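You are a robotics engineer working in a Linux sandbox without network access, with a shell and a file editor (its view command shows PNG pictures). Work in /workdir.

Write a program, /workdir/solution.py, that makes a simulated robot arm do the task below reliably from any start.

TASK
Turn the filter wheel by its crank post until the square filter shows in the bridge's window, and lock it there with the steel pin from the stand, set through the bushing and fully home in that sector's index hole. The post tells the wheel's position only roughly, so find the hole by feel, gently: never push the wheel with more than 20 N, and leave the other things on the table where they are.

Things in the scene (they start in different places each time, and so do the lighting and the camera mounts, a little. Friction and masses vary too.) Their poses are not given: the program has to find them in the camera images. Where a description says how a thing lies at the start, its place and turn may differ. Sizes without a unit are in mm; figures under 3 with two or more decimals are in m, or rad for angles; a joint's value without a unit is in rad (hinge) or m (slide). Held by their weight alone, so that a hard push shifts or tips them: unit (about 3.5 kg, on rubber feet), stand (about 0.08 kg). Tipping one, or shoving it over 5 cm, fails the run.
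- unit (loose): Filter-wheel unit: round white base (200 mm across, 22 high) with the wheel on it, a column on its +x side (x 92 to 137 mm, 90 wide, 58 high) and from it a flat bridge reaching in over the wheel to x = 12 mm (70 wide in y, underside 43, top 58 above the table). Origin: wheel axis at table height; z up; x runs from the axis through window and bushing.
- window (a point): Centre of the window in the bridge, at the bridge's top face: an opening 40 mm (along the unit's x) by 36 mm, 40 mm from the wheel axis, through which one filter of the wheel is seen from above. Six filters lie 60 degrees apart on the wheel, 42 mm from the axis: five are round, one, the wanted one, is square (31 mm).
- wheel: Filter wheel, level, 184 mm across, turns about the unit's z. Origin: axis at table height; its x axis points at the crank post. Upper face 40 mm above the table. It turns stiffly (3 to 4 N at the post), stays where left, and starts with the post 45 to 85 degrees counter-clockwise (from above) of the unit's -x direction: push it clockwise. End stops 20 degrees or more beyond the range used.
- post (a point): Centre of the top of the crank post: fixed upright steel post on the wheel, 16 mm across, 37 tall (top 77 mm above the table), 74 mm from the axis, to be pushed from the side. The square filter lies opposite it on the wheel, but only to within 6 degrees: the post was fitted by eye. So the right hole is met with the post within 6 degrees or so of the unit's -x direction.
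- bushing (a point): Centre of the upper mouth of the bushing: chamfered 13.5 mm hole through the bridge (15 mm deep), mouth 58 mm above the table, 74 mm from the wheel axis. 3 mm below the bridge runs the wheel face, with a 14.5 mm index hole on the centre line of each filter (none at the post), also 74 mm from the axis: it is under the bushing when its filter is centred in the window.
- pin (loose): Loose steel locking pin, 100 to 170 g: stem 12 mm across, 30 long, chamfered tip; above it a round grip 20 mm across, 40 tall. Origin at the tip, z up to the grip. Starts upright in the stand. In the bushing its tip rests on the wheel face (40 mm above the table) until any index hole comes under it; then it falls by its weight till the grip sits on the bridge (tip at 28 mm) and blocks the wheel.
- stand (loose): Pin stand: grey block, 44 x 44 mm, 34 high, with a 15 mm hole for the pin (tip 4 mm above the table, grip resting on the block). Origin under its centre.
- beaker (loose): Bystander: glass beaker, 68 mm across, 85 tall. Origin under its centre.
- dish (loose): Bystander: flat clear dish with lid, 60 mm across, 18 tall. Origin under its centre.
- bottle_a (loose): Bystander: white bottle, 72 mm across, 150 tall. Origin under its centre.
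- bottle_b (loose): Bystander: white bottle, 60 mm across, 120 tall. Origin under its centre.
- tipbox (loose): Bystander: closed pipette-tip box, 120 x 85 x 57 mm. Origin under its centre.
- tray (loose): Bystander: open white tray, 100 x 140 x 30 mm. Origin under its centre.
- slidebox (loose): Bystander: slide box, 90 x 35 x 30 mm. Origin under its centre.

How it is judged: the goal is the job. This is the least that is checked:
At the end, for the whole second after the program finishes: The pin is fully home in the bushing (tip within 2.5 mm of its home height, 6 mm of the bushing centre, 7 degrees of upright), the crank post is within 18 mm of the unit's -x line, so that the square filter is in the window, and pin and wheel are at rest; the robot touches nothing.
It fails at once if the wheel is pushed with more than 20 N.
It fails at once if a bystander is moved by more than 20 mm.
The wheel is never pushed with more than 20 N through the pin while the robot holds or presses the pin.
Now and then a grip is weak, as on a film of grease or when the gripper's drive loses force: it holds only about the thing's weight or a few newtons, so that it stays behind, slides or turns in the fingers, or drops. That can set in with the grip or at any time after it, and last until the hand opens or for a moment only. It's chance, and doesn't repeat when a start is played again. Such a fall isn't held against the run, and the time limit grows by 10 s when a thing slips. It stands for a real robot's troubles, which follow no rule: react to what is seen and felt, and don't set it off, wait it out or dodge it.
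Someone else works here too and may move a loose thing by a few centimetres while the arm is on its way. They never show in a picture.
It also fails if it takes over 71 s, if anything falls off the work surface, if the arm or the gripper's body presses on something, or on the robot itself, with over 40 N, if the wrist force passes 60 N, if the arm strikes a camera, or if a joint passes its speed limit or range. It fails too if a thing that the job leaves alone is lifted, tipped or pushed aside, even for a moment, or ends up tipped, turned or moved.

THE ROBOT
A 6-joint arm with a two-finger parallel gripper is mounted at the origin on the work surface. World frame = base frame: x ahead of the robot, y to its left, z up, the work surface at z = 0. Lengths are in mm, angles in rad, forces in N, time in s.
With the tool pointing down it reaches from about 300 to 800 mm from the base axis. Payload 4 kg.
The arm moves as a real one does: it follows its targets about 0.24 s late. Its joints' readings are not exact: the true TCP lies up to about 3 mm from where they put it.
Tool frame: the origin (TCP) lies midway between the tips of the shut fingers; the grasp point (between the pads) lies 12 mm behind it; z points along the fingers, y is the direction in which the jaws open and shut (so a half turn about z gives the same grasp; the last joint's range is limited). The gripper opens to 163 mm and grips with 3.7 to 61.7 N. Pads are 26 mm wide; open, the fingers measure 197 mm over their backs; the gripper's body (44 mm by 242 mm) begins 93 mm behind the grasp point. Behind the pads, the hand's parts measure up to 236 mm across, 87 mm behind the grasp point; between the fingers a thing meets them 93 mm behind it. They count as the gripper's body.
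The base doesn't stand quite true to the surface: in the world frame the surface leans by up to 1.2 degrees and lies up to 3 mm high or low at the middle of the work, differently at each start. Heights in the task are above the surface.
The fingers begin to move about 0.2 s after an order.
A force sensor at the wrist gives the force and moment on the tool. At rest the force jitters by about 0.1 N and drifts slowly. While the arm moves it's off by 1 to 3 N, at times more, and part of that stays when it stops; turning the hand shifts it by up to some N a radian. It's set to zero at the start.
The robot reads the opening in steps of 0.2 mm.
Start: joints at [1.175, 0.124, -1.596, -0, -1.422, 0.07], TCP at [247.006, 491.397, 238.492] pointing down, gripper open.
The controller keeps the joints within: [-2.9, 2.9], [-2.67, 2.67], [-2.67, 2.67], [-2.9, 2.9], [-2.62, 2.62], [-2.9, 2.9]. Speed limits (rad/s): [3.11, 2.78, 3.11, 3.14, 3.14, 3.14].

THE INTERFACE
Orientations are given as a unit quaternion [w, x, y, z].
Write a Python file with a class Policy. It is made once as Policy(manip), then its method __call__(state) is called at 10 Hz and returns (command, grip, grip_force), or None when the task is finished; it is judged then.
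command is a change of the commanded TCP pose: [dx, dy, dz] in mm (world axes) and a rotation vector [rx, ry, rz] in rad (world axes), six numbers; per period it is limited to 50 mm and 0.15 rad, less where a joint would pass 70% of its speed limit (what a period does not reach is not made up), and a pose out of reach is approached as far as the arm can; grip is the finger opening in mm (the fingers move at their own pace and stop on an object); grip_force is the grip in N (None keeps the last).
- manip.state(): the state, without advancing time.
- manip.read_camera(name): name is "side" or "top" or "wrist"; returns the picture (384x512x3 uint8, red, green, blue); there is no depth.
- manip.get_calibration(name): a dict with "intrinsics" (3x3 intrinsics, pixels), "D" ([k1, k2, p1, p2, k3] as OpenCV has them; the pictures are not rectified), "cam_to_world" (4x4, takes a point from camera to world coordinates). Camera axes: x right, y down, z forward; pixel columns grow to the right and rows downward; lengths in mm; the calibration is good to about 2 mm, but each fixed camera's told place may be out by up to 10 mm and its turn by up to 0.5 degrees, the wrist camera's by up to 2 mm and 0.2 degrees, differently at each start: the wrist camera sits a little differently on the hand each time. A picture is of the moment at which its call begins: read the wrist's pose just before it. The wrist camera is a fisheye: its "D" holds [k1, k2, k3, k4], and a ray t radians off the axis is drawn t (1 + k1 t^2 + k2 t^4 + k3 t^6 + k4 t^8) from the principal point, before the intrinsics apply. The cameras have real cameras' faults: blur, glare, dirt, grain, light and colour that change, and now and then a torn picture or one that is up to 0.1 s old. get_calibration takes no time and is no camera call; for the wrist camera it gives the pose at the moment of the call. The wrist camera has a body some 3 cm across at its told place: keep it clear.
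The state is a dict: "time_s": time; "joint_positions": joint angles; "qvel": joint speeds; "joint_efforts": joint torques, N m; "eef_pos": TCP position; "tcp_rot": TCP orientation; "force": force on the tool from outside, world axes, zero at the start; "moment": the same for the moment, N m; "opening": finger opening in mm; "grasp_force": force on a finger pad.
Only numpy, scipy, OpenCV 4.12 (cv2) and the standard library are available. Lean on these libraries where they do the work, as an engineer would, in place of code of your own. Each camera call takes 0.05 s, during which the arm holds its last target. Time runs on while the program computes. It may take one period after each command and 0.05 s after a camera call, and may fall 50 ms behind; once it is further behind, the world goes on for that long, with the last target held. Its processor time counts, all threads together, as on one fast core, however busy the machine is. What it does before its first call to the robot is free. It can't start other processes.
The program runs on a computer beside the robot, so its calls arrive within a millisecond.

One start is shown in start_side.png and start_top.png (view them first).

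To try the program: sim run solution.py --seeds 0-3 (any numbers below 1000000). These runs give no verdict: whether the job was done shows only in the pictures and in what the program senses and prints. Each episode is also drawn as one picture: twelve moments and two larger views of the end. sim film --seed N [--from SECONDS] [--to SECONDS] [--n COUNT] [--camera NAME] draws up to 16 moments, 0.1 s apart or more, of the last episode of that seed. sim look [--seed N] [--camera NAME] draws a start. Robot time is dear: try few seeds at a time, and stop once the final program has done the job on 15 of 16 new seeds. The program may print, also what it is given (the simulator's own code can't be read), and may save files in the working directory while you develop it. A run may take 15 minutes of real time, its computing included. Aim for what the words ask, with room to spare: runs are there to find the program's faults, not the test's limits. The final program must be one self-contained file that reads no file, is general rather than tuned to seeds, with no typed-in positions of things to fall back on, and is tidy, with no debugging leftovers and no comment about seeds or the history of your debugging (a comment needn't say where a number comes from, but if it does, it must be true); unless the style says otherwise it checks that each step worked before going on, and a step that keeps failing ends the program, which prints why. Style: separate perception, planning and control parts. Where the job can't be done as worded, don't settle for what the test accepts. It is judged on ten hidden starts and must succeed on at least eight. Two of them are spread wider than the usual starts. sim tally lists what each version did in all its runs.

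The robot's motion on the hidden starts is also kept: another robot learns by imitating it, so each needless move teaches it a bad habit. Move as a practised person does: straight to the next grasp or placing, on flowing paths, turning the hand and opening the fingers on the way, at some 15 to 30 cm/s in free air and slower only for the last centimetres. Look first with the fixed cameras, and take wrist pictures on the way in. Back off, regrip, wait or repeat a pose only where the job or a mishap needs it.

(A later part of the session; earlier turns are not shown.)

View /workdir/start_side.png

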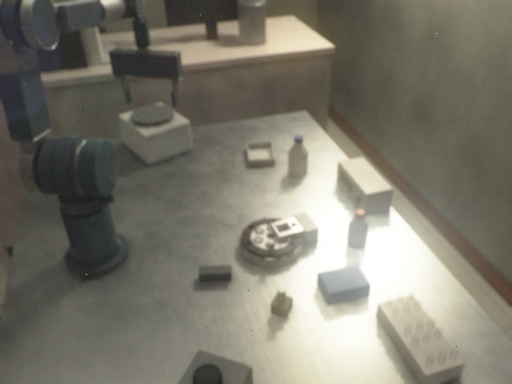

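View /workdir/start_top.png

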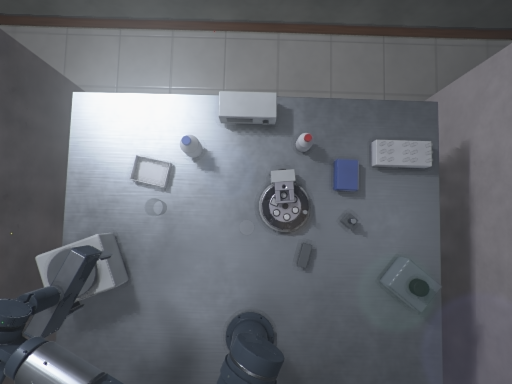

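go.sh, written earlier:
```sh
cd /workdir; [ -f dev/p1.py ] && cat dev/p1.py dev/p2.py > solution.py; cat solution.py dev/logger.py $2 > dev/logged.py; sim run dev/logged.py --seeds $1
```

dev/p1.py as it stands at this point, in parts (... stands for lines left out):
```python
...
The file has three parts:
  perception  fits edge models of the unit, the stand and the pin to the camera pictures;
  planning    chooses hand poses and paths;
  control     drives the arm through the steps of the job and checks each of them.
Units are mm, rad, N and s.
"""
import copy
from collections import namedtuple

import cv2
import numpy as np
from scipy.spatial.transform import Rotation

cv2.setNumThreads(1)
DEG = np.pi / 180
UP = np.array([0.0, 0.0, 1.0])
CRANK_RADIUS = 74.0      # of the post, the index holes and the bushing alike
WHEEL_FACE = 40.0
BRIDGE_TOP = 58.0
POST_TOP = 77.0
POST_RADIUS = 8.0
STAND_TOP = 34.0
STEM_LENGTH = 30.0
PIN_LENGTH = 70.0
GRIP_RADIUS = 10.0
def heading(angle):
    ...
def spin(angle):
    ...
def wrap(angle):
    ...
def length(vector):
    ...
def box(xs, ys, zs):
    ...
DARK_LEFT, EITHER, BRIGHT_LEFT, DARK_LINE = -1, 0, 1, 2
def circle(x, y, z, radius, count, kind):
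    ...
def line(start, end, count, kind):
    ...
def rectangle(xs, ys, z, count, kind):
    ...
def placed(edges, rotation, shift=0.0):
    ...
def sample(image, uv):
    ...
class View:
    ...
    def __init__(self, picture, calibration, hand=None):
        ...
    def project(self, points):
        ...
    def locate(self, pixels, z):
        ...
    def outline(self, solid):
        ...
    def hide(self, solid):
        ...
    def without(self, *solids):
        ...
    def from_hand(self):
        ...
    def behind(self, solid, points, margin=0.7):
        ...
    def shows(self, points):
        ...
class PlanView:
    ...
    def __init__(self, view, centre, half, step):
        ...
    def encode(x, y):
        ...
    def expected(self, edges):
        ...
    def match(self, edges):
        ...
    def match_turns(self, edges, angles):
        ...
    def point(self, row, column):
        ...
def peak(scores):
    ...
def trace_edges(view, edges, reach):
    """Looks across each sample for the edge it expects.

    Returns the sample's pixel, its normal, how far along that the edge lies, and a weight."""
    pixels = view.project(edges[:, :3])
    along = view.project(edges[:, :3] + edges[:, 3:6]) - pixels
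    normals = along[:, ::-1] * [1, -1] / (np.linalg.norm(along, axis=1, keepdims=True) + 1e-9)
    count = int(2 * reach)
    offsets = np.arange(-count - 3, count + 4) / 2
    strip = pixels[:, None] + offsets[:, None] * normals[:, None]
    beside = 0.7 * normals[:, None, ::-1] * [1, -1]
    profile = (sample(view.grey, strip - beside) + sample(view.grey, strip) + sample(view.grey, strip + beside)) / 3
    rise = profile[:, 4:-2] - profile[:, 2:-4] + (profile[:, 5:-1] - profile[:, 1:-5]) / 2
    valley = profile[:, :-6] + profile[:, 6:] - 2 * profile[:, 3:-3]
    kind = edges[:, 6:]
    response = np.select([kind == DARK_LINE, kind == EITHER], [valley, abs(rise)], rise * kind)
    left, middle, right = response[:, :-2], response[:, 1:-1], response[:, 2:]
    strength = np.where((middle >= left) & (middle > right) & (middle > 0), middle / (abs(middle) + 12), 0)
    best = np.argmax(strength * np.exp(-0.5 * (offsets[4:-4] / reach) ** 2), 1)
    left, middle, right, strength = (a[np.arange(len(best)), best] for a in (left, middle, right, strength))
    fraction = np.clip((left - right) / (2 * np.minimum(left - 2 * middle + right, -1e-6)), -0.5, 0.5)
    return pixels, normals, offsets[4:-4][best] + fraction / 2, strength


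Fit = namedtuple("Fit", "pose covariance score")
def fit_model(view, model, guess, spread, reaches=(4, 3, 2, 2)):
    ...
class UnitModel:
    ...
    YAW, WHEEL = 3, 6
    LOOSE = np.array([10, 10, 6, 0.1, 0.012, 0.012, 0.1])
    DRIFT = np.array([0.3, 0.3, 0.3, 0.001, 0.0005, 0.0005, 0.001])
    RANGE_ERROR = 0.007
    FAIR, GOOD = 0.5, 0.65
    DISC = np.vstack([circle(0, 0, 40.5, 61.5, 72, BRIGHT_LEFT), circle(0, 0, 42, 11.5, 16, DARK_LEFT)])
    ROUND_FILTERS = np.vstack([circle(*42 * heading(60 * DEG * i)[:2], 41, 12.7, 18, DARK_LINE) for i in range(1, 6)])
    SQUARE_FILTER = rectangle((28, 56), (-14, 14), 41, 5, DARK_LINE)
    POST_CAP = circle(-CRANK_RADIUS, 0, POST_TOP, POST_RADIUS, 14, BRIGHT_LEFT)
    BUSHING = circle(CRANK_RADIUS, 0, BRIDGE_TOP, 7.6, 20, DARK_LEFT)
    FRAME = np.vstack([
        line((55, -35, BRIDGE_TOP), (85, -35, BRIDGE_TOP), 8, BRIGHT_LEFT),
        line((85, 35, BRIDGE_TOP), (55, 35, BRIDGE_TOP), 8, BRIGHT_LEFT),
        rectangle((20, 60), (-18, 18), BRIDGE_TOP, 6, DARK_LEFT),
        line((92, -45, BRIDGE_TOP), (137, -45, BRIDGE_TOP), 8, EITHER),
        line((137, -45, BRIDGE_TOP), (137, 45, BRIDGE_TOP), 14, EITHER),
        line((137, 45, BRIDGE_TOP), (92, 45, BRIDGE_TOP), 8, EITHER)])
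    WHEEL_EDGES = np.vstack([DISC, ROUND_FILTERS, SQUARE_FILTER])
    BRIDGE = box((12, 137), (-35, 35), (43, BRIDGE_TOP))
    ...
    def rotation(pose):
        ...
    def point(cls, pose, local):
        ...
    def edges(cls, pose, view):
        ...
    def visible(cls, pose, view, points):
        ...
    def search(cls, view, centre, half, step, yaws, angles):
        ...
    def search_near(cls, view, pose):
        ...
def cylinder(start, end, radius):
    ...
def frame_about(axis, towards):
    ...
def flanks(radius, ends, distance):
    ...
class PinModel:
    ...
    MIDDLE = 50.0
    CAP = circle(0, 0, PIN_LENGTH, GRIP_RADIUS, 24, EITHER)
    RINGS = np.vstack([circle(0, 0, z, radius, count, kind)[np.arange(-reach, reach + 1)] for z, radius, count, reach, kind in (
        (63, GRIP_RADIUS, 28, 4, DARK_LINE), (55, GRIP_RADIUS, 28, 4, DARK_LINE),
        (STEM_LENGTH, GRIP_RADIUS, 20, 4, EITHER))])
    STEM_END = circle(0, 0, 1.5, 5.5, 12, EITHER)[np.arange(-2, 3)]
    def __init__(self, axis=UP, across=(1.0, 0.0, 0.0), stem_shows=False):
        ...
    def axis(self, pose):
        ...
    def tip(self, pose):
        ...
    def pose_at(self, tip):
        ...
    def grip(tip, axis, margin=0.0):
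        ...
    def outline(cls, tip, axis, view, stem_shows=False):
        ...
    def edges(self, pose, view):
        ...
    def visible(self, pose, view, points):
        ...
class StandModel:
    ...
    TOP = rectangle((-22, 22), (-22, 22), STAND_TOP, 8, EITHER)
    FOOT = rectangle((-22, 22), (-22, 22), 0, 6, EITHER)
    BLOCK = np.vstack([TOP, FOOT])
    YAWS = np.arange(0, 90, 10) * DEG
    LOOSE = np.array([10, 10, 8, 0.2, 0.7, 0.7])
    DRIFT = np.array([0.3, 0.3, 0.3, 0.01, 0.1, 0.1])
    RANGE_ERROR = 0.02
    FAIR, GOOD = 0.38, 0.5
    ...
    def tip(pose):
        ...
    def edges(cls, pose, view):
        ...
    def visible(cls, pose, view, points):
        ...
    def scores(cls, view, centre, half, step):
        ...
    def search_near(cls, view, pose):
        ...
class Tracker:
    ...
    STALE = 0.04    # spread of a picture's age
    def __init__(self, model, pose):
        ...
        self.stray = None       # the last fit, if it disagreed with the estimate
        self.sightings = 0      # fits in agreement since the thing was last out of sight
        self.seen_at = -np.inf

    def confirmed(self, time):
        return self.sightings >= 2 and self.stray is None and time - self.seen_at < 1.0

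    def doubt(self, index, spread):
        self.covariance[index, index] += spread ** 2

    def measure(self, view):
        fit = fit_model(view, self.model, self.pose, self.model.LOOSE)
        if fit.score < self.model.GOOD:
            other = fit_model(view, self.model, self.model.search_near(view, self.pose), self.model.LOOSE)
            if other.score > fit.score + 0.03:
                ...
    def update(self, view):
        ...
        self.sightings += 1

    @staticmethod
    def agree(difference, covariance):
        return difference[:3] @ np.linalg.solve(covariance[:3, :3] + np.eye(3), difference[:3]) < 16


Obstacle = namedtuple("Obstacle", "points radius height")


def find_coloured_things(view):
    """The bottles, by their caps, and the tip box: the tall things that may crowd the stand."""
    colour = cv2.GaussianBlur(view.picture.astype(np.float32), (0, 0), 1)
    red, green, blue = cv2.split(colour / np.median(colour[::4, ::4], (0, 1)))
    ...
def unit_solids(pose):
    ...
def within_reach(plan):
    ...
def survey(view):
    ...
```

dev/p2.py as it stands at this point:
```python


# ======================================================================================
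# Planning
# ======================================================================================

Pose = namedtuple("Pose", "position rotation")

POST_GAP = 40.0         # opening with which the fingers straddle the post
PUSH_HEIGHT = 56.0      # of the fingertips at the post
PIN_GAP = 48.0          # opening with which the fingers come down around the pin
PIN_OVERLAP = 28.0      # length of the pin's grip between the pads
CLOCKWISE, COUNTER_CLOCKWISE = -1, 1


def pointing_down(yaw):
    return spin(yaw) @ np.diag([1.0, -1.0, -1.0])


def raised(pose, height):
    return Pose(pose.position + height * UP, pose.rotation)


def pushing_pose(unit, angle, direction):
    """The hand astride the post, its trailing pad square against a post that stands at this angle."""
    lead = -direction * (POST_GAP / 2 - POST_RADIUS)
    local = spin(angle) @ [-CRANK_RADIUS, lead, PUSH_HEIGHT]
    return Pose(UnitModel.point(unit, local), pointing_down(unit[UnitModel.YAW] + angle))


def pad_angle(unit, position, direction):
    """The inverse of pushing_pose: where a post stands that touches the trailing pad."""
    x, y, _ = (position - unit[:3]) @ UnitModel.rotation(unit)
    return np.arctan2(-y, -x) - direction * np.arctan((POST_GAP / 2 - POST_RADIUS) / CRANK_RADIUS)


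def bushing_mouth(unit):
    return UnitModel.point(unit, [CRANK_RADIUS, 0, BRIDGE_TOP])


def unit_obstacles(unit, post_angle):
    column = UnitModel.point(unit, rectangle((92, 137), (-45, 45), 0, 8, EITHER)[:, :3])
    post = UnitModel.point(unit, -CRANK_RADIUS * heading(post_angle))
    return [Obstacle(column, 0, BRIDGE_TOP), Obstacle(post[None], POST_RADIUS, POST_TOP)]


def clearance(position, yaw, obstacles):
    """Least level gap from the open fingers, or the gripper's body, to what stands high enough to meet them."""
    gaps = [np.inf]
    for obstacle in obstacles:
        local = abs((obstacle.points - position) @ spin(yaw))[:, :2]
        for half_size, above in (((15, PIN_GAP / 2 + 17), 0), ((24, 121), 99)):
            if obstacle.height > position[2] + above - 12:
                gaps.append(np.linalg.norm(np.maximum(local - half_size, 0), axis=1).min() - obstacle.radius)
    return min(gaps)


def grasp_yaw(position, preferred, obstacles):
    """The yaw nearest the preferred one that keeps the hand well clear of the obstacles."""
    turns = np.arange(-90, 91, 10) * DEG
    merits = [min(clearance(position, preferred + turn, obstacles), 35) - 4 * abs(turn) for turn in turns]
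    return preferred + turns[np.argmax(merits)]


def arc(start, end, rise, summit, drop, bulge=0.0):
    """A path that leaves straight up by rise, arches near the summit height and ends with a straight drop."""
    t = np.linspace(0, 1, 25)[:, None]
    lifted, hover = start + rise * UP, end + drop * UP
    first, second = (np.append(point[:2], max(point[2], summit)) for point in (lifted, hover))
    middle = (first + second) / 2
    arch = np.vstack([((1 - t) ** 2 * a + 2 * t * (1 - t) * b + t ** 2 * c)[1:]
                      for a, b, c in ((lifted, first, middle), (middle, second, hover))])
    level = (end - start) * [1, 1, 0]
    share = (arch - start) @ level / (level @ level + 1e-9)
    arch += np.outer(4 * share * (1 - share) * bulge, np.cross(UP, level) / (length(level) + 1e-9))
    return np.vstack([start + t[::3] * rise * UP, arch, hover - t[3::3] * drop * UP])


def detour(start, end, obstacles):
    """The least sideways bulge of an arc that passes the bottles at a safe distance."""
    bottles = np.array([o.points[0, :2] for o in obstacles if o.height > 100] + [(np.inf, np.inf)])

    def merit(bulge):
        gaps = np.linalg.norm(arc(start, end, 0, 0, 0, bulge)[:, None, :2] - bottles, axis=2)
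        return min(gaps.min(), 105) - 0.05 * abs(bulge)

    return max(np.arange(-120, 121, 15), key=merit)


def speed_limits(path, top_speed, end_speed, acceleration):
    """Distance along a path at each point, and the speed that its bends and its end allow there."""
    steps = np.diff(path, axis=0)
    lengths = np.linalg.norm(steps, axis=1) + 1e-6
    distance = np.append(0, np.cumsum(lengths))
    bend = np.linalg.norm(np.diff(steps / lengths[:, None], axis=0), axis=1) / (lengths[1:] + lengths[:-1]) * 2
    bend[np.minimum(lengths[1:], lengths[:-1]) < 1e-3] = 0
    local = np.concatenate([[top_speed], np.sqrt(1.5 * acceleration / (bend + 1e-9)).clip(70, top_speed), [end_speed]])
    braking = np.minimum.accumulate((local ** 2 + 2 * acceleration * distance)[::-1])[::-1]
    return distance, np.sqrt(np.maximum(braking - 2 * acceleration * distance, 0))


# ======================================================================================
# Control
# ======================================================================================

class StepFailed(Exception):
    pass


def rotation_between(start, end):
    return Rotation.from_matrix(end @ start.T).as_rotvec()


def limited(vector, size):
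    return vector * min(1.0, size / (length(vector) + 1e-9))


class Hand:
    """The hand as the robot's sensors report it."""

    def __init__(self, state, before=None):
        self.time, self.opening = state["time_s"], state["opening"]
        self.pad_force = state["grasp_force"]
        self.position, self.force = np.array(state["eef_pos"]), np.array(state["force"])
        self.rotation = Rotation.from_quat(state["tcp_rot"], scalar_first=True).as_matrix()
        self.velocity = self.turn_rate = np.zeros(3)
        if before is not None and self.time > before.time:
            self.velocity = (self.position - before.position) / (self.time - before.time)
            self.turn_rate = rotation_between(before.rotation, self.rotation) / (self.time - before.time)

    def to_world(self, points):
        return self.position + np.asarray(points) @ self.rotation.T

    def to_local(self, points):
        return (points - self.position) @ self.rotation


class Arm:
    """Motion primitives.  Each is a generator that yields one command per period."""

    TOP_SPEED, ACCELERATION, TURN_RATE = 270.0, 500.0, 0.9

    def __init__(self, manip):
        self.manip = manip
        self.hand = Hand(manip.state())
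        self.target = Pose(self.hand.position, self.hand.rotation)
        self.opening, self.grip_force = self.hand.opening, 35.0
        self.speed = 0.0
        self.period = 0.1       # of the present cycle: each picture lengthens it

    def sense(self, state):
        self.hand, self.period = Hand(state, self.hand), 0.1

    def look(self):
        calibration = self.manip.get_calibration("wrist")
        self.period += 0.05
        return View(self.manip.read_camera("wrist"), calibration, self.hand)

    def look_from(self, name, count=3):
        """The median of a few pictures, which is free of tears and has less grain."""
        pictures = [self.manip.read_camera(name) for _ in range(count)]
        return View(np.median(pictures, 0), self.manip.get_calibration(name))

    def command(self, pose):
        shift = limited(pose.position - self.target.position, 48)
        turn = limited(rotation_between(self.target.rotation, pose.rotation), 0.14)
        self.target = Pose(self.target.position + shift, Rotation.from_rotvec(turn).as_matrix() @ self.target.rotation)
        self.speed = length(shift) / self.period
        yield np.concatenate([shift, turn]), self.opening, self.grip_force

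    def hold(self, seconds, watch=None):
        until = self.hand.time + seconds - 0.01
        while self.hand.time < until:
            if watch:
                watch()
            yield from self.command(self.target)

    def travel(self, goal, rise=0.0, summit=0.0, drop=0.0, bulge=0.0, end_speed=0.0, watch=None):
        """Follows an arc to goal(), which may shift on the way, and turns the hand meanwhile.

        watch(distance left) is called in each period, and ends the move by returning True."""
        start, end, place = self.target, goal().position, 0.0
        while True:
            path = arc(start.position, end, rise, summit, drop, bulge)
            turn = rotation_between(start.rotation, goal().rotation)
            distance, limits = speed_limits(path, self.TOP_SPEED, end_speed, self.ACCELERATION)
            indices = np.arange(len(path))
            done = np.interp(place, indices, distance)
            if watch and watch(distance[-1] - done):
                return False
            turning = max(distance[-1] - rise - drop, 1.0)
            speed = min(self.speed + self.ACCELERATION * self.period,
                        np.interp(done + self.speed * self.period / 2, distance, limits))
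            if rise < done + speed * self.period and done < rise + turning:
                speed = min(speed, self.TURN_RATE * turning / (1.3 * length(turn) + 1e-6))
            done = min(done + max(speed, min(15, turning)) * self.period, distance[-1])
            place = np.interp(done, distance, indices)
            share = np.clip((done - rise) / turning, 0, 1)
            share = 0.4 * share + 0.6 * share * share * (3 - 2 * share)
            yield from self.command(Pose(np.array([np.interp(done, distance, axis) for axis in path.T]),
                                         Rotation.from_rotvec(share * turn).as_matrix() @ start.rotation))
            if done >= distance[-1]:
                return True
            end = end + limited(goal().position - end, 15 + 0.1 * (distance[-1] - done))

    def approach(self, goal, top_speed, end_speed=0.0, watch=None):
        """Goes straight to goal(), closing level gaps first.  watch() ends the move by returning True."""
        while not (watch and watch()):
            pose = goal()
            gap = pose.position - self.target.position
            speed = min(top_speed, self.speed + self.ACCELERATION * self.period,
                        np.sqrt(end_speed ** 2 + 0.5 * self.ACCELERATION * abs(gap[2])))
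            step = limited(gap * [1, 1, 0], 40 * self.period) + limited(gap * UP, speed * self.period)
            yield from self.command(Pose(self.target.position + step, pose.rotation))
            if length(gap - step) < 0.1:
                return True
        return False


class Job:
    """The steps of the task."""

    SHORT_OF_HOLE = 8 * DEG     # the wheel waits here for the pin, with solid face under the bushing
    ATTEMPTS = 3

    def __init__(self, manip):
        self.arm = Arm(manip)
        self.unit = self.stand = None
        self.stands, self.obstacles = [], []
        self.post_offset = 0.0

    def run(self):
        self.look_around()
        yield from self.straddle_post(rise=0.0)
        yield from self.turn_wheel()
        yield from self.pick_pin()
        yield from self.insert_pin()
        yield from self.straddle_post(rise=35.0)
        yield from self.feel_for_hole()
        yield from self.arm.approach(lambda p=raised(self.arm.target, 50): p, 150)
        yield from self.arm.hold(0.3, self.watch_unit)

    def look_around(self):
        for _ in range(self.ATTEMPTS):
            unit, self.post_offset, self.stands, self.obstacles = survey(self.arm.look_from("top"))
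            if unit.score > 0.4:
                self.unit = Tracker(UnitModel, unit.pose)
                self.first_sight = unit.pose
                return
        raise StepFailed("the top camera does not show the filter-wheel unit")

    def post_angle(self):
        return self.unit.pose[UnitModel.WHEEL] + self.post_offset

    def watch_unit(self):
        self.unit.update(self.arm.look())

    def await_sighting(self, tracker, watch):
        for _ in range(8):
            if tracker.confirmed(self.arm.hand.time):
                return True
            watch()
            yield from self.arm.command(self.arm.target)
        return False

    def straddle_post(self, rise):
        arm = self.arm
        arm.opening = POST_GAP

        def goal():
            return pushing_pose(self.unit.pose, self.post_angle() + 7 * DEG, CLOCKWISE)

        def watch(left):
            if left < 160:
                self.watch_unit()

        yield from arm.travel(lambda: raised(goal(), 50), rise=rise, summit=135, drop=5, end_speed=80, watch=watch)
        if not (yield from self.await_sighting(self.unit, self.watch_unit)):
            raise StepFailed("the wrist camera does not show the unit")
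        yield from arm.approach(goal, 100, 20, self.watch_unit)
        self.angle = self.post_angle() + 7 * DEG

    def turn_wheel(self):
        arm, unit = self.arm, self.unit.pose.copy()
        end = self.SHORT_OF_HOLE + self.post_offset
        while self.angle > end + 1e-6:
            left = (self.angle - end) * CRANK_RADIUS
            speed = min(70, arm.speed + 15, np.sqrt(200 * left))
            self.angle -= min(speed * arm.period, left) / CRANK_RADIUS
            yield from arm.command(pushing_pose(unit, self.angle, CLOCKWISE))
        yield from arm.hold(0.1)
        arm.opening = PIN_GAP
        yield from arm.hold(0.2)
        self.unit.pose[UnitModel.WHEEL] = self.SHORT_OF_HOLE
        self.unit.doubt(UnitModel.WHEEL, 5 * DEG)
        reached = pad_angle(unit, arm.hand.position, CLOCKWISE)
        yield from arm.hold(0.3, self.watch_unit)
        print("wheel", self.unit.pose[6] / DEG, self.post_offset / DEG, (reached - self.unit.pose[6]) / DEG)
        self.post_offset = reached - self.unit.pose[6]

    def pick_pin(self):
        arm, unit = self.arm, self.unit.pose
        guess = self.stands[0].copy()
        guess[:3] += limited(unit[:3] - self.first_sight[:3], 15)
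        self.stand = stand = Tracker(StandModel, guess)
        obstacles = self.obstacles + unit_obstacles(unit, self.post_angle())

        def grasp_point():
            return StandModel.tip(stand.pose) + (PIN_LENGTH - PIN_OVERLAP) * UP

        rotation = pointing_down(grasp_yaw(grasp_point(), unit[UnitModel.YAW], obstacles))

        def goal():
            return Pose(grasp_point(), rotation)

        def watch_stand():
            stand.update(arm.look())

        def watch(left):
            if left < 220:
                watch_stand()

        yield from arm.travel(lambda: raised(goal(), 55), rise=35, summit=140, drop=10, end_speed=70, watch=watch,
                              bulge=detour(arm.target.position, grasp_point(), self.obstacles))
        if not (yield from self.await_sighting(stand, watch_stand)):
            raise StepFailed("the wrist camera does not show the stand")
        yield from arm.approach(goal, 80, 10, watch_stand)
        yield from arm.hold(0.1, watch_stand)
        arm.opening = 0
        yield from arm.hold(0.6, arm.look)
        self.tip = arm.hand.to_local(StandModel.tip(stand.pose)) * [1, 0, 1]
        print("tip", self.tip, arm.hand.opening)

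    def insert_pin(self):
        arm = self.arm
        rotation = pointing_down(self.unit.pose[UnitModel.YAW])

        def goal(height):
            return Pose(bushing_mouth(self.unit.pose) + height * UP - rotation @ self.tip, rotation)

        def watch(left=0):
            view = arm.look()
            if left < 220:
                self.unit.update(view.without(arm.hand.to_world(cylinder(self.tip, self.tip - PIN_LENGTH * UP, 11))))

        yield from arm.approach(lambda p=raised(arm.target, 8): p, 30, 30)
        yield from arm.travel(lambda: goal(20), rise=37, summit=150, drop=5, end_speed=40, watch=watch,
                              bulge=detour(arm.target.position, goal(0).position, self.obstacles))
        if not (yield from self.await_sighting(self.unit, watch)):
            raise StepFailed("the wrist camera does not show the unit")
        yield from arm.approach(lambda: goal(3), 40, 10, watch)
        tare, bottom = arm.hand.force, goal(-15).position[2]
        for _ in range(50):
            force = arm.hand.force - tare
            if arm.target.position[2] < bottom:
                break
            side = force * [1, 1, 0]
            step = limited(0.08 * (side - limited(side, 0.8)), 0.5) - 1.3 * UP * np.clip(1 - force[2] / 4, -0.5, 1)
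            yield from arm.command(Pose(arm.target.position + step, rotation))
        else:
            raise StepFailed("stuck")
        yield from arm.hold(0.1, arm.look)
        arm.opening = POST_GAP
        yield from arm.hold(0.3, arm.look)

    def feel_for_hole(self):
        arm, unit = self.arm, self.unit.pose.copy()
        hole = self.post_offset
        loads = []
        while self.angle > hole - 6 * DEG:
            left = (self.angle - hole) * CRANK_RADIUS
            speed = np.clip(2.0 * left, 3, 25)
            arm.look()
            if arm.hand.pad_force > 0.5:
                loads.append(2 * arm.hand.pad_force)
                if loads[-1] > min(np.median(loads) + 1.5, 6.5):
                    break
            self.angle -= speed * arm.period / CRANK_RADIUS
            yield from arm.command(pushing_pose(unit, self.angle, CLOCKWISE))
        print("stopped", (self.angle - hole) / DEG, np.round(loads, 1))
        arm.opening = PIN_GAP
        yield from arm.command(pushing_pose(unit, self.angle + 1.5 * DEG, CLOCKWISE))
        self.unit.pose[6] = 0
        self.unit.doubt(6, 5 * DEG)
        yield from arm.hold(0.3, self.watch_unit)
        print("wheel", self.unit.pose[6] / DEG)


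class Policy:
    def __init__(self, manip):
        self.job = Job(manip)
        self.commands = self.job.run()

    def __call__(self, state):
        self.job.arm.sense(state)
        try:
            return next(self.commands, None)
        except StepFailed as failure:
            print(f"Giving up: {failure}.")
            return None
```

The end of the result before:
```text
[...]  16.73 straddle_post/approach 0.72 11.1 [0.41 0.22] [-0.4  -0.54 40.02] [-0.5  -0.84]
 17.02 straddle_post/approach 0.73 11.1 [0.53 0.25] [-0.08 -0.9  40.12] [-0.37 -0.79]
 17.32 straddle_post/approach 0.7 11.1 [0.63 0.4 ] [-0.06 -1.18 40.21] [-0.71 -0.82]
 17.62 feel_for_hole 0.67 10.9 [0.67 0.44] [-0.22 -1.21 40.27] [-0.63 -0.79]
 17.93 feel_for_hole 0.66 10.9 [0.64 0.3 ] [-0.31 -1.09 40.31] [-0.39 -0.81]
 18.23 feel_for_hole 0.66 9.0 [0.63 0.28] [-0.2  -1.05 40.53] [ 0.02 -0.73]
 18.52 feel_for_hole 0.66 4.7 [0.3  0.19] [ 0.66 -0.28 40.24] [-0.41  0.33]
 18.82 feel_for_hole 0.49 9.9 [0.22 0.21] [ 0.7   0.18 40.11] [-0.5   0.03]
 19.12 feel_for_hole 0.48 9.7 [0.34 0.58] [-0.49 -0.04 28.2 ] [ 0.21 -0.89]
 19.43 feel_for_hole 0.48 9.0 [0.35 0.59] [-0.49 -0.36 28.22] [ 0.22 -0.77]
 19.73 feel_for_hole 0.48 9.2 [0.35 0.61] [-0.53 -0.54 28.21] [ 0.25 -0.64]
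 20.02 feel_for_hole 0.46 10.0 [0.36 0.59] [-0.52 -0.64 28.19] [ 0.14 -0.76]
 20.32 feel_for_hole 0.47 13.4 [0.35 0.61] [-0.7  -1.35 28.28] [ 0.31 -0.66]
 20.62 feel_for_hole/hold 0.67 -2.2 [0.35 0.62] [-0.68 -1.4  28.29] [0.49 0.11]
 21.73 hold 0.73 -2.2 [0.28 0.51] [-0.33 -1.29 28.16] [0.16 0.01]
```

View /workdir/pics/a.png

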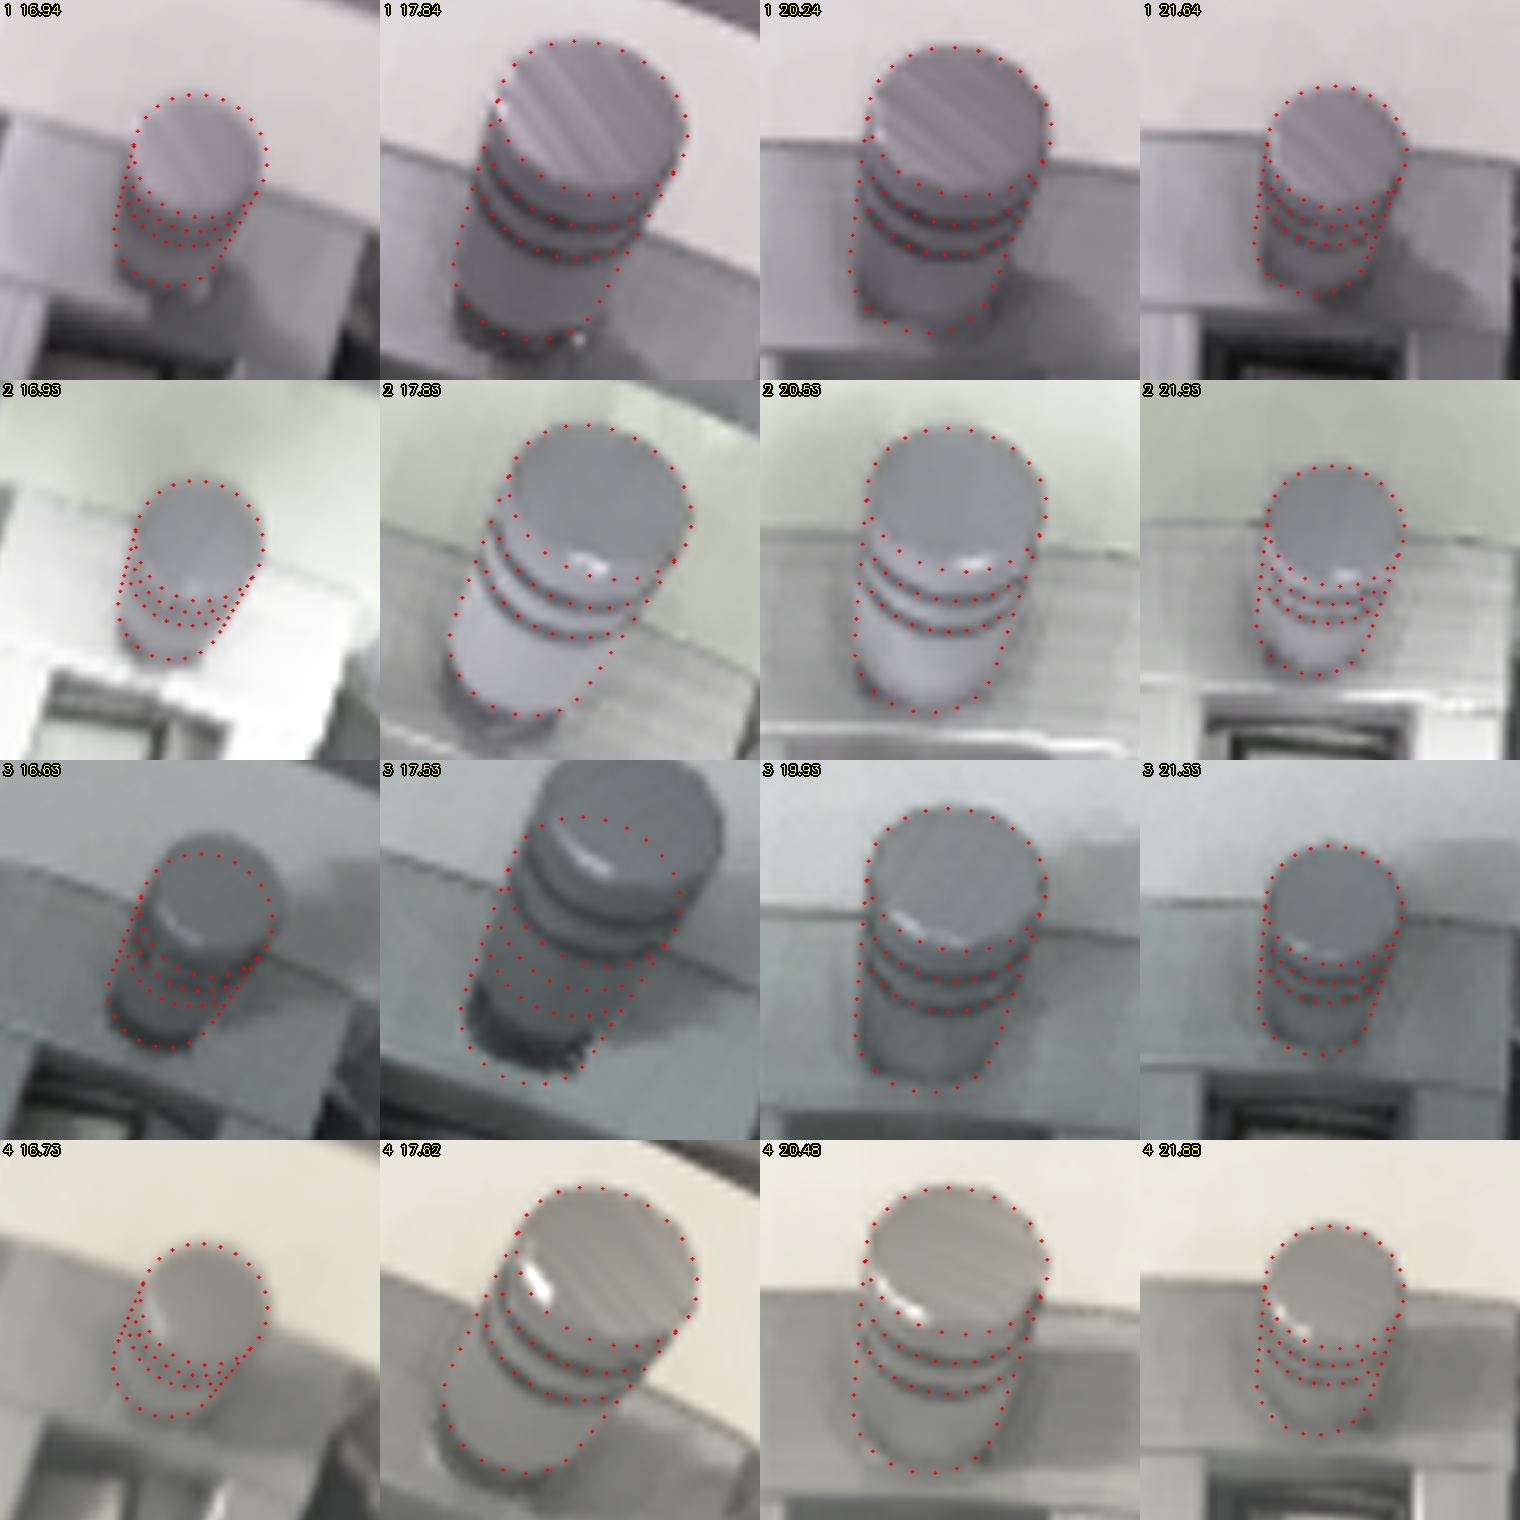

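```bash
cd /workdir; python3 - <<'E'
s=open('dev/p1.py').read()
def rep(a,b):
    global s
    assert a in s,a
    s=s.replace(a,b)
def between(a,b,new):
    global s
    i=s.index(a);j=s.index(b,i);s=s[:i]+new+s[j:]
rep("from collections import namedtuple","from collections import deque, namedtuple")
rep("abs(middle) + 12","abs(middle) + 10")
rep('''Obstacle = namedtuple(''','''class HeldPin:
    """Follows the pin between the fingers, where a weak grip lets it slide and turn.  In the hand's frame."""

    SPREAD = np.array([0.7, 2.0, 3.0, 0.02, 0.003])
    SLIPS = [(slide, 0.0) for slide in (-14, -7, 7, 14, 21)] + [(0.0, lean) for lean in (-0.2, -0.1, 0.1, 0.2)]

    def __init__(self, tip, axis):
        self.model = PinModel(axis, stem_shows=True)
        self.pose = self.model.pose_at(tip)
        self.fits = deque([self.pose], maxlen=3)

    @property
    def tip(self):
        return self.model.tip(self.pose)

    @property
    def axis(self):
        return self.model.axis(self.pose)

    def solid(self, hand):
        return hand.to_world(cylinder(self.tip, self.tip + PIN_LENGTH * self.axis, GRIP_RADIUS + 1))

    def update(self, view):
        view = view.from_hand()
        best = fit_model(view, self.model, self.pose, self.SPREAD, (2, 1.5))
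        to_beat = best.score + 0.03
        for slide, lean in self.SLIPS:
            guess = self.pose + [*(-slide * self.axis - 4 * lean * self.model.frame[:, 0]), lean, 0]
            fit = fit_model(view, self.model, guess, self.SPREAD, (2, 1.5))
            if fit.score > to_beat:
                best, to_beat = fit, fit.score
        self.fits.append(best.pose)
        seen = np.median(self.fits, 0)
        change = seen - self.pose
        if length(change[[0, 2]]) > 2.5 or abs(change[3]) > 0.04:
            self.pose = seen
        else:
            self.pose = self.pose + [0, 0.2 * change[1], 0, 0, 0]


ABSENT, RESTING, HOME = "absent", "resting on the wheel", "home"


def pin_in_bushing(view, unit):
    """Whether the pin stands in the bushing, and how deep."""
    unit = fit_model(view, UnitModel, unit, UnitModel.LOOSE).pose
    model = PinModel(UnitModel.rotation(unit)[:, 2])

    def score(height, lean):
        guess = model.pose_at(UnitModel.point(unit, [CRANK_RADIUS, 0, height]))
        guess += [*(0.8 * model.MIDDLE * lean), 0, *lean]
        return fit_model(view, model, guess, [1.2, 1.2, 1.0, 0.04, 0.04], (3, 2, 1.5)).score

    leans = 0.07 * np.array([(0, 0), (1, 0), (-1, 0), (0, 1), (0, -1)])
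    home, resting = score(BRIDGE_TOP - STEM_LENGTH, leans[0]), max(score(WHEEL_FACE, lean) for lean in leans)
    if max(home, resting) < 0.3:
        return ABSENT
    return HOME if home > resting else RESTING


Obstacle = namedtuple(''')
open('dev/p1.py','w').write(s)

s=open('dev/p2.py').read()
rep("PIN_OVERLAP = 28.0","PIN_OVERLAP = 31.0")
between("    def approach(self","class Policy",'''    def descend(self, goal, top_speed, end_speed=0.0, watch=None):
        """Comes straight down to goal(), and only while above it.  Stops short if something is in the way.

        watch() is called in each period, and ends the move by returning True."""
        tare = self.hand.force
        while not (watch and watch()):
            if self.hand.force[2] - tare[2] > 6:
                yield from self.ease_off()
                break
            pose = goal()
            level, height = (pose.position - self.target.position) * [1, 1, 0], self.target.position[2] - pose.position[2]
            speed = min(top_speed, self.speed + self.ACCELERATION * self.period,
                        np.sqrt(end_speed ** 2 + 0.5 * self.ACCELERATION * abs(height)))
            fall = min(height, speed * self.period * (length(level) < 6))
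            step = limited(level, 50 * self.period) - fall * UP
            yield from self.command(Pose(self.target.position + step, pose.rotation))
            if length(pose.position - self.target.position) < 0.1:
                return True
        return False

    def ease_off(self):
        """Takes back what the lagging arm has not yet carried out."""
        yield from self.command(Pose(self.hand.position + UP, self.target.rotation))

    def lift(self, height, top_speed=150.0, end_speed=0.0):
        top, speed = self.target.position[2] + height, 0.0
        while (left := top - self.target.position[2]) > 0.01:
            speed = min(top_speed, speed + self.ACCELERATION * self.period, np.sqrt(end_speed ** 2 + self.ACCELERATION * left))
            yield from self.command(raised(self.target, min(left, speed * self.period)))

    def grip(self, watch=None):
        """Shuts the fingers and waits until they have stopped."""
        self.opening = 0.0
        yield from self.hold(0.3, watch)
        before = np.inf
        while before - self.hand.opening > 1 and not (self.hand.pad_force > 15):
            before = self.hand.opening
            yield from self.hold(0.1)


class Job:
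    """The steps of the task."""

    SHORT_OF_HOLE = 10 * DEG    # the wheel waits here for the pin, with solid face under the bushing
    ATTEMPTS = 4

    def __init__(self, manip):
        self.arm = Arm(manip)
        self.unit = self.stand = self.pin = None
        self.stands, self.obstacles = [], []
        self.post_offset = 0.0      # angle of the post less that of the wheel
        self.pad = 0.0              # angle to which the pushing pad has been sent
        self.sightings = deque(maxlen=3)

    def run(self):
        self.look_around()
        yield from self.straddle_post(rise=0)
        yield from self.turn_wheel()
        for _ in range(self.ATTEMPTS):
            yield from self.fetch_pin()
            if (yield from self.set_pin()):
                yield from self.straddle_post(rise=35)
                if (yield from self.pin_state()) != ABSENT:
                    break
            print("The pin did not get into the bushing; fetching it again.")
        else:
            raise StepFailed("the pin keeps getting lost on its way to the bushing")
        yield from self.lock_wheel()
        yield from self.arm.lift(50)
        yield from self.arm.hold(0.2)
        print("The square filter is in the window and the pin is home.")

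    # ---- looking

    def look_around(self):
        for _ in range(self.ATTEMPTS):
            unit, self.post_offset, stands, self.obstacles = survey(self.arm.look_from("top"))
            if unit.score > 0.4:
                self.unit = Tracker(UnitModel, unit.pose)
                self.stands, self.unit_from_top = stands, unit.pose
                return
        raise StepFailed("the top camera does not show the filter-wheel unit")

    def watch_unit(self):
        view = self.arm.look()
        self.unit.update(view)
        self.sightings.append(view)

    def confirm(self, tracker, watch):
        """Waits, if need be, until the wrist camera is sure of a thing."""
        for _ in range(8):
            if tracker.confirmed(self.arm.hand.time):
                return True
            watch()
            yield from self.arm.command(self.arm.target)
        return False

    def pin_state(self):
        """The pin's state in the bushing, once two pictures agree on it."""
        states = [pin_in_bushing(view, self.unit.pose) for view in list(self.sightings)[-2:]]
        while len(states) < 6 and (len(states) < 2 or states[-1] != states[-2] or states[-1] == ABSENT):
            yield from self.arm.hold(0.1, self.watch_unit)
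            states.append(pin_in_bushing(self.sightings[-1], self.unit.pose))
        return states[-1]

    # ---- the wheel

    def post_angle(self):
        return self.unit.pose[UnitModel.WHEEL] + self.post_offset

    def straddle_post(self, rise):
        arm, stand_off = self.arm, 7 * DEG
        arm.opening = POST_GAP

        def goal():
            return pushing_pose(self.unit.pose, self.post_angle() + stand_off, CLOCKWISE)

        def watch(left):
            if left < 160:
                self.watch_unit()

        for _ in range(self.ATTEMPTS):
            yield from arm.travel(lambda: raised(goal(), 50), rise, 135, 5, end_speed=80, watch=watch)
            if not (yield from self.confirm(self.unit, self.watch_unit)):
                raise StepFailed("the wrist camera does not show the unit")
            if (yield from arm.descend(goal, 100, 20, self.watch_unit)):
                self.pad = self.post_angle() + stand_off
                return
            rise = 35
        raise StepFailed("something keeps the fingers from coming down beside the post")

    def push(self, end, speed_at, blocked):
        """Sweeps the pad along the post's circle to an angle.  Returns True if the wheel blocks first."""
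        arm, unit, direction = self.arm, self.unit.pose, np.sign(end - self.pad)
        self.pad = pad_angle(unit, arm.target.position, direction)
        while (left := direction * (end - self.pad) * CRANK_RADIUS) > 0.01:
            if blocked():
                self.pad = pad_angle(unit, arm.hand.position, direction) - direction * DEG
                yield from arm.command(pushing_pose(unit, self.pad, direction))
                return True
            self.pad += direction * min(left, arm.period * min(arm.speed + 15, speed_at(left))) / CRANK_RADIUS
            yield from arm.command(pushing_pose(unit, self.pad, direction))
        return False

    def let_go_and_look(self, expected):
        """Frees the post by opening the fingers a little, and reads the wheel's new angle."""
        self.arm.opening = PIN_GAP
        self.unit.expect(UnitModel.WHEEL, expected, 5 * DEG)
        yield from self.arm.hold(0.45, self.watch_unit)
        if not (yield from self.confirm(self.unit, self.watch_unit)):
            raise StepFailed("the wrist camera does not show the wheel")

    def turn_wheel(self):
        """Brings the square filter into the window, just short of its index hole."""
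        arm = self.arm
        for _ in range(self.ATTEMPTS):
            arm.opening = POST_GAP
            end = self.SHORT_OF_HOLE + self.post_offset
            direction = np.sign(self.SHORT_OF_HOLE - self.unit.pose[UnitModel.WHEEL])
            if (yield from self.push(end, direction, lambda left: min(70, np.sqrt(200 * left)), lambda: arm.hand.push > 9)):
                raise StepFailed("the wheel does not turn")
            yield from arm.hold(0.1)
            yield from self.let_go_and_look(self.SHORT_OF_HOLE)
            shortfall = self.unit.pose[UnitModel.WHEEL] - self.SHORT_OF_HOLE
            self.post_offset -= shortfall + direction * -0.0
            if abs(shortfall) < 4.5 * DEG:
                return
        raise StepFailed("the wheel does not follow the fingers")

    def lock_wheel(self):
        """Turns the wheel slowly until the pin falls into the hole and is felt to block it."""
        arm, direction = self.arm, CLOCKWISE
        for _ in range(self.ATTEMPTS):
            arm.opening = POST_GAP
            loads = []

            def blocked():
                if arm.hand.push > 1:
                    loads.append(arm.hand.push)
                return bool(loads) and loads[-1] > min(max(np.median(loads), 3) + 1.3, 6.5)

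            beyond = 7 * DEG
            felt = yield from self.push(self.post_offset + direction * beyond, direction,
                                        lambda left: np.clip(2 * (left - beyond * CRANK_RADIUS), 3, 25), blocked)
            yield from self.let_go_and_look(self.pad - self.post_offset)
            state = yield from self.pin_state()
            print("lock", felt, state, self.unit.pose[6] / DEG, (self.pad - self.post_offset) / DEG, np.round(loads, 1))
            if state == HOME and abs(self.unit.pose[UnitModel.WHEEL]) < 5 * DEG:
                return
            direction = CLOCKWISE if self.unit.pose[UnitModel.WHEEL] > 0 else COUNTER_CLOCKWISE
        raise StepFailed(f"the pin does not go home: it is {state}")

    # ---- the pin

    def holds_pin(self):
        return 2 * GRIP_RADIUS - 3 < self.arm.hand.opening < 2 * GRIP_RADIUS + 3

    def fetch_pin(self):
        for _ in range(self.ATTEMPTS):
            if self.stand is None:
                if not self.stands:
                    break
                guess = self.stands.pop(0)
                guess[:3] += limited(self.unit.pose[:3] - self.unit_from_top[:3], 15)
                self.stand = Tracker(StandModel, guess)
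            if (yield from self.take_from_stand()):
                return
        raise StepFailed("the pin could not be taken from the stand")

    def take_from_stand(self):
        arm, stand, unit = self.arm, self.stand, self.unit.pose
        arm.opening = PIN_GAP

        def grasp_point():
            return StandModel.tip(stand.pose) + (PIN_LENGTH - PIN_OVERLAP) * UP

        def watch(left=0):
            if left < 220:
                stand.update(arm.look())

        obstacles = self.obstacles + unit_obstacles(unit, self.post_angle())
        rotation = pointing_down(grasp_yaw(grasp_point(), unit[UnitModel.YAW], obstacles))
        yield from arm.travel(lambda: Pose(grasp_point() + 58 * UP, rotation), max(0, 92 - arm.target.position[2]), 140, 10,
                              detour(arm.target.position, grasp_point(), self.obstacles), 70, watch)
        if not (yield from self.confirm(stand, watch)):
            self.stand = None
            return False
        if not (yield from arm.descend(lambda: Pose(grasp_point(), rotation), 80, 10, watch)):
            return False
        yield from arm.hold(0.1, watch)
        yield from arm.grip()
        self.pin = HeldPin(arm.hand.to_local(StandModel.tip(stand.pose)) * [1, 0, 1], -UP)
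        if not self.holds_pin():
            arm.opening = PIN_GAP
            yield from arm.hold(0.4)
            return False
        yield from arm.lift(8, 30, 30)
        return True

    def set_pin(self):
        """Carries the pin over and lets it go in the bushing.  Returns False if it is lost on the way."""
        arm, pin = self.arm, self.pin
        upright = pointing_down(self.unit.pose[UnitModel.YAW])

        def goal(height):
            rotation = upright @ Rotation.align_vectors([-UP], [pin.axis])[0].as_matrix()
            return Pose(bushing_mouth(self.unit.pose) + height * UP - rotation @ pin.tip, rotation)

        def watch(left=0):
            if not self.holds_pin():
                return True
            if left < 220:
                view = arm.look()
                pin.update(view)
                self.unit.update(view.without(pin.solid(arm.hand)))
            return False

        rise = 37
        for _ in range(self.ATTEMPTS):
            yield from arm.travel(lambda: goal(22), rise, 145, 5,
                                  detour(arm.target.position, goal(0).position, self.obstacles), 40, watch)
            if self.holds_pin() and not (yield from self.confirm(self.unit, watch)):
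                raise StepFailed("the wrist camera does not show the unit")
            if (yield from arm.descend(lambda: goal(3), 40, 10, watch)) and (yield from self.feel_into_bushing()):
                arm.opening = POST_GAP
                yield from arm.hold(0.2)
                return True
            if not self.holds_pin():
                return False
            rise = 15
        raise StepFailed("the pin does not enter the bushing")

    def feel_into_bushing(self):
        """Lowers the pin gently, yielding to the chamfer.  Returns whether it is deep enough to be let go."""
        arm, pin, tare = self.arm, self.pin, self.arm.hand.force
        mouth, until = bushing_mouth(self.unit.pose)[2], arm.hand.time + 5

        def depth(pose):
            return mouth - (pose.position + pose.rotation @ pin.tip)[2]

        while arm.hand.time < until and self.holds_pin():
            force = arm.hand.force - tare
            if depth(arm.target) >= 13 or (force[2] > 2.5 and depth(arm.hand) > 10):
                if force[2] > 2.5:
                    yield from arm.ease_off()
                yield from arm.hold(0.3, lambda: pin.update(arm.look()))
                print("depth", depth(arm.hand), pin.tip, pin.axis, arm.hand.force - tare)
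                if depth(arm.hand) > 9:
                    return True
                continue
            side = force * [1, 1, 0]
            position = arm.target.position + limited(0.1 * (side - limited(side, 0.7)), 0.5)
            position[2] -= 1.3 * np.clip(1 - force[2] / 4, -0.5, 1)
            if force[2] > 2.5:
                position[2] = max(position[2], arm.hand.position[2] - 1.2)
            yield from arm.command(Pose(position, arm.target.rotation))
        return False


''')
rep('''    def push(self, end, speed_at, blocked):''','''    def push(self, end, direction, speed_at, blocked):''')
rep("arm, unit, direction = self.arm, self.unit.pose, np.sign(end - self.pad)","arm, unit = self.arm, self.unit.pose")
rep('''        self.pad_force = state["grasp_force"]
''','''        self.pad_force = state["grasp_force"]
        self.push = 2 * self.pad_force      # of one pad alone: the reading is the mean of the two
''')
rep("shortfall + direction * -0.0","shortfall")
rep("            if (yield from arm.descend(goal, 100, 20, self.watch_unit)):\n                self.pad = self.post_angle() + stand_off\n","            if (yield from arm.descend(goal, 100, 20, self.watch_unit)):\n")
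open('dev/p2.py','w').write(s)
s=open('dev/p1.py').read()
rep('''    def doubt(self, index, spread):
        self.covariance[index, index] += spread ** 2
''','''    def expect(self, index, value, spread):
        """Takes note that the robot has changed one of the pose's values."""
        self.pose[index] = value
        self.covariance[index, index] += spread ** 2
        self.sightings = 0
''')
open('dev/p1.py','w').write(s)
E
sh dev/go.sh 5-10
```

```text
seed 5: ran (20.61 s, 0.21 s of it while the program computed)
  peaks (forces smoothed over 0.04 s; joint_speed as a share of its limit): {'wrist_N': 6.57, 'joint_speed': 0.33}
  printed:
    depth 12.558538596016334 [4.58635485e-03 4.72491566e-01 4.02202983e+01] [ 0.  0. -1.] [-0.47598231 -0.49655651 -0.34810774]
    lock True home -2.0525718591365774 0.06385364228458472 [3.3 3.6 3.6 3.7 3.5 3.3 2.5 2.8 3.1 3.  3.1 3.2 3.2 3.3 3.2 3.2 3.5 4.1
     5. ]
    The square filter is in the window and the pin is home.
    log 9
seed 6: ran (23.9 s, 0.2 s of it while the program computed)
  peaks (forces smoothed over 0.04 s; joint_speed as a share of its limit): {'wrist_N': 7.52, 'joint_speed': 0.34}
  printed:
    depth 13.021261315287163 [ 0.06636108  0.24166792 39.47325915] [ 0.  0. -1.] [-0.73827513  0.32275731 -0.03223497]
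    lock True home -2.0606376543955105 -0.11422152054747714 [3.1 3.1 3.2 3.8 3.6 3.6 3.5 3.5 3.  3.3 3.2 3.2 3.2 3.1 3.4 3.3 3.3 3.3
     3.4 4.6 5.8]
    The square filter is in the window and the pin is home.
    log 11
seed 7: ran (21.34 s, 0.19 s of it while the program computed)
  peaks (forces smoothed over 0.04 s; joint_speed as a share of its limit): {'wrist_N': 6.93, 'joint_speed': 0.33}
  printed:
    depth 11.924151755279048 [-0.37835273 -0.39947514 41.22300434] [ 0.  0. -1.] [-0.53067518 -0.15727011 -0.04342353]
    lock True home -1.9051166729799416 -0.21666690694071886 [3.4 3.4 3.3 3.  3.  2.9 1.9 2.5 3.  3.1 3.1 3.1 3.3 3.4 3.4 3.5 3.5 3.9
     5.2]
    The square filter is in the window and the pin is home.
    log 10
seed 8: ran (37.24 s, 0.19 s of it while the program computed)
  peaks (forces smoothed over 0.04 s; joint_speed as a share of its limit): {'wrist_N': 21.43, 'joint_speed': 0.34}; upsets: ['unit was moved 16 mm at 2.2 s']
  printed:
    Giving up: the pin does not enter the bushing.
    log 12
seed 9: ran (22.67 s, 0.17 s of it while the program computed)
  peaks (forces smoothed over 0.04 s; joint_speed as a share of its limit): {'wrist_N': 8.53, 'joint_speed': 0.33}; upsets: ['unit was moved 22 mm at 2.7 s']
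  printed:
    depth 12.613812621987876 [4.41669462e-03 2.27711091e-01 4.00413819e+01] [ 0.  0. -1.] [ 0.77794636 -0.48152677  0.54083539]
    lock True home -2.078339989123893 -0.2778258016576896 [3.5 3.6 3.7 3.4 3.3 3.2 2.3 3.3 3.2 3.2 3.2 3.2 3.5 3.5 3.5 3.5 3.5 4.1
     5.4]
    The square filter is in the window and the pin is home.
    log 14
seed 10: ran (20.22 s, 0.22 s of it while the program computed)
  peaks (forces smoothed over 0.04 s; joint_speed as a share of its limit): {'wrist_N': 6.83, 'joint_speed': 0.34}
  printed:
    depth 12.6996078833999 [-0.11767725 -1.49577008 44.83107171] [-1.05581849e-03 -1.33464015e-06 -9.99999443e-01] [-1.28323202  0.70257704  0.46229092]
    lock True home -2.0131502885880868 2.295152945334203 [4.1 3.2 3.2 3.2 3.4 3.4 3.4 3.3 3.4 3.2 3.5 3.4 3.7 5. ]
    The square filter is in the window and the pin is home.
    log 13
seed 5 drawn, picture: /workdir/pics/film_17_5.png
seed 6 drawn, picture: /workdir/pics/film_17_6.png
seed 7 drawn, picture: /workdir/pics/film_17_7.png
seed 8 drawn, picture: /workdir/pics/film_17_8.png
seed 9 drawn, picture: /workdir/pics/film_17_9.png
seed 10 drawn, picture: /workdir/pics/film_17_10.png
6 run
```

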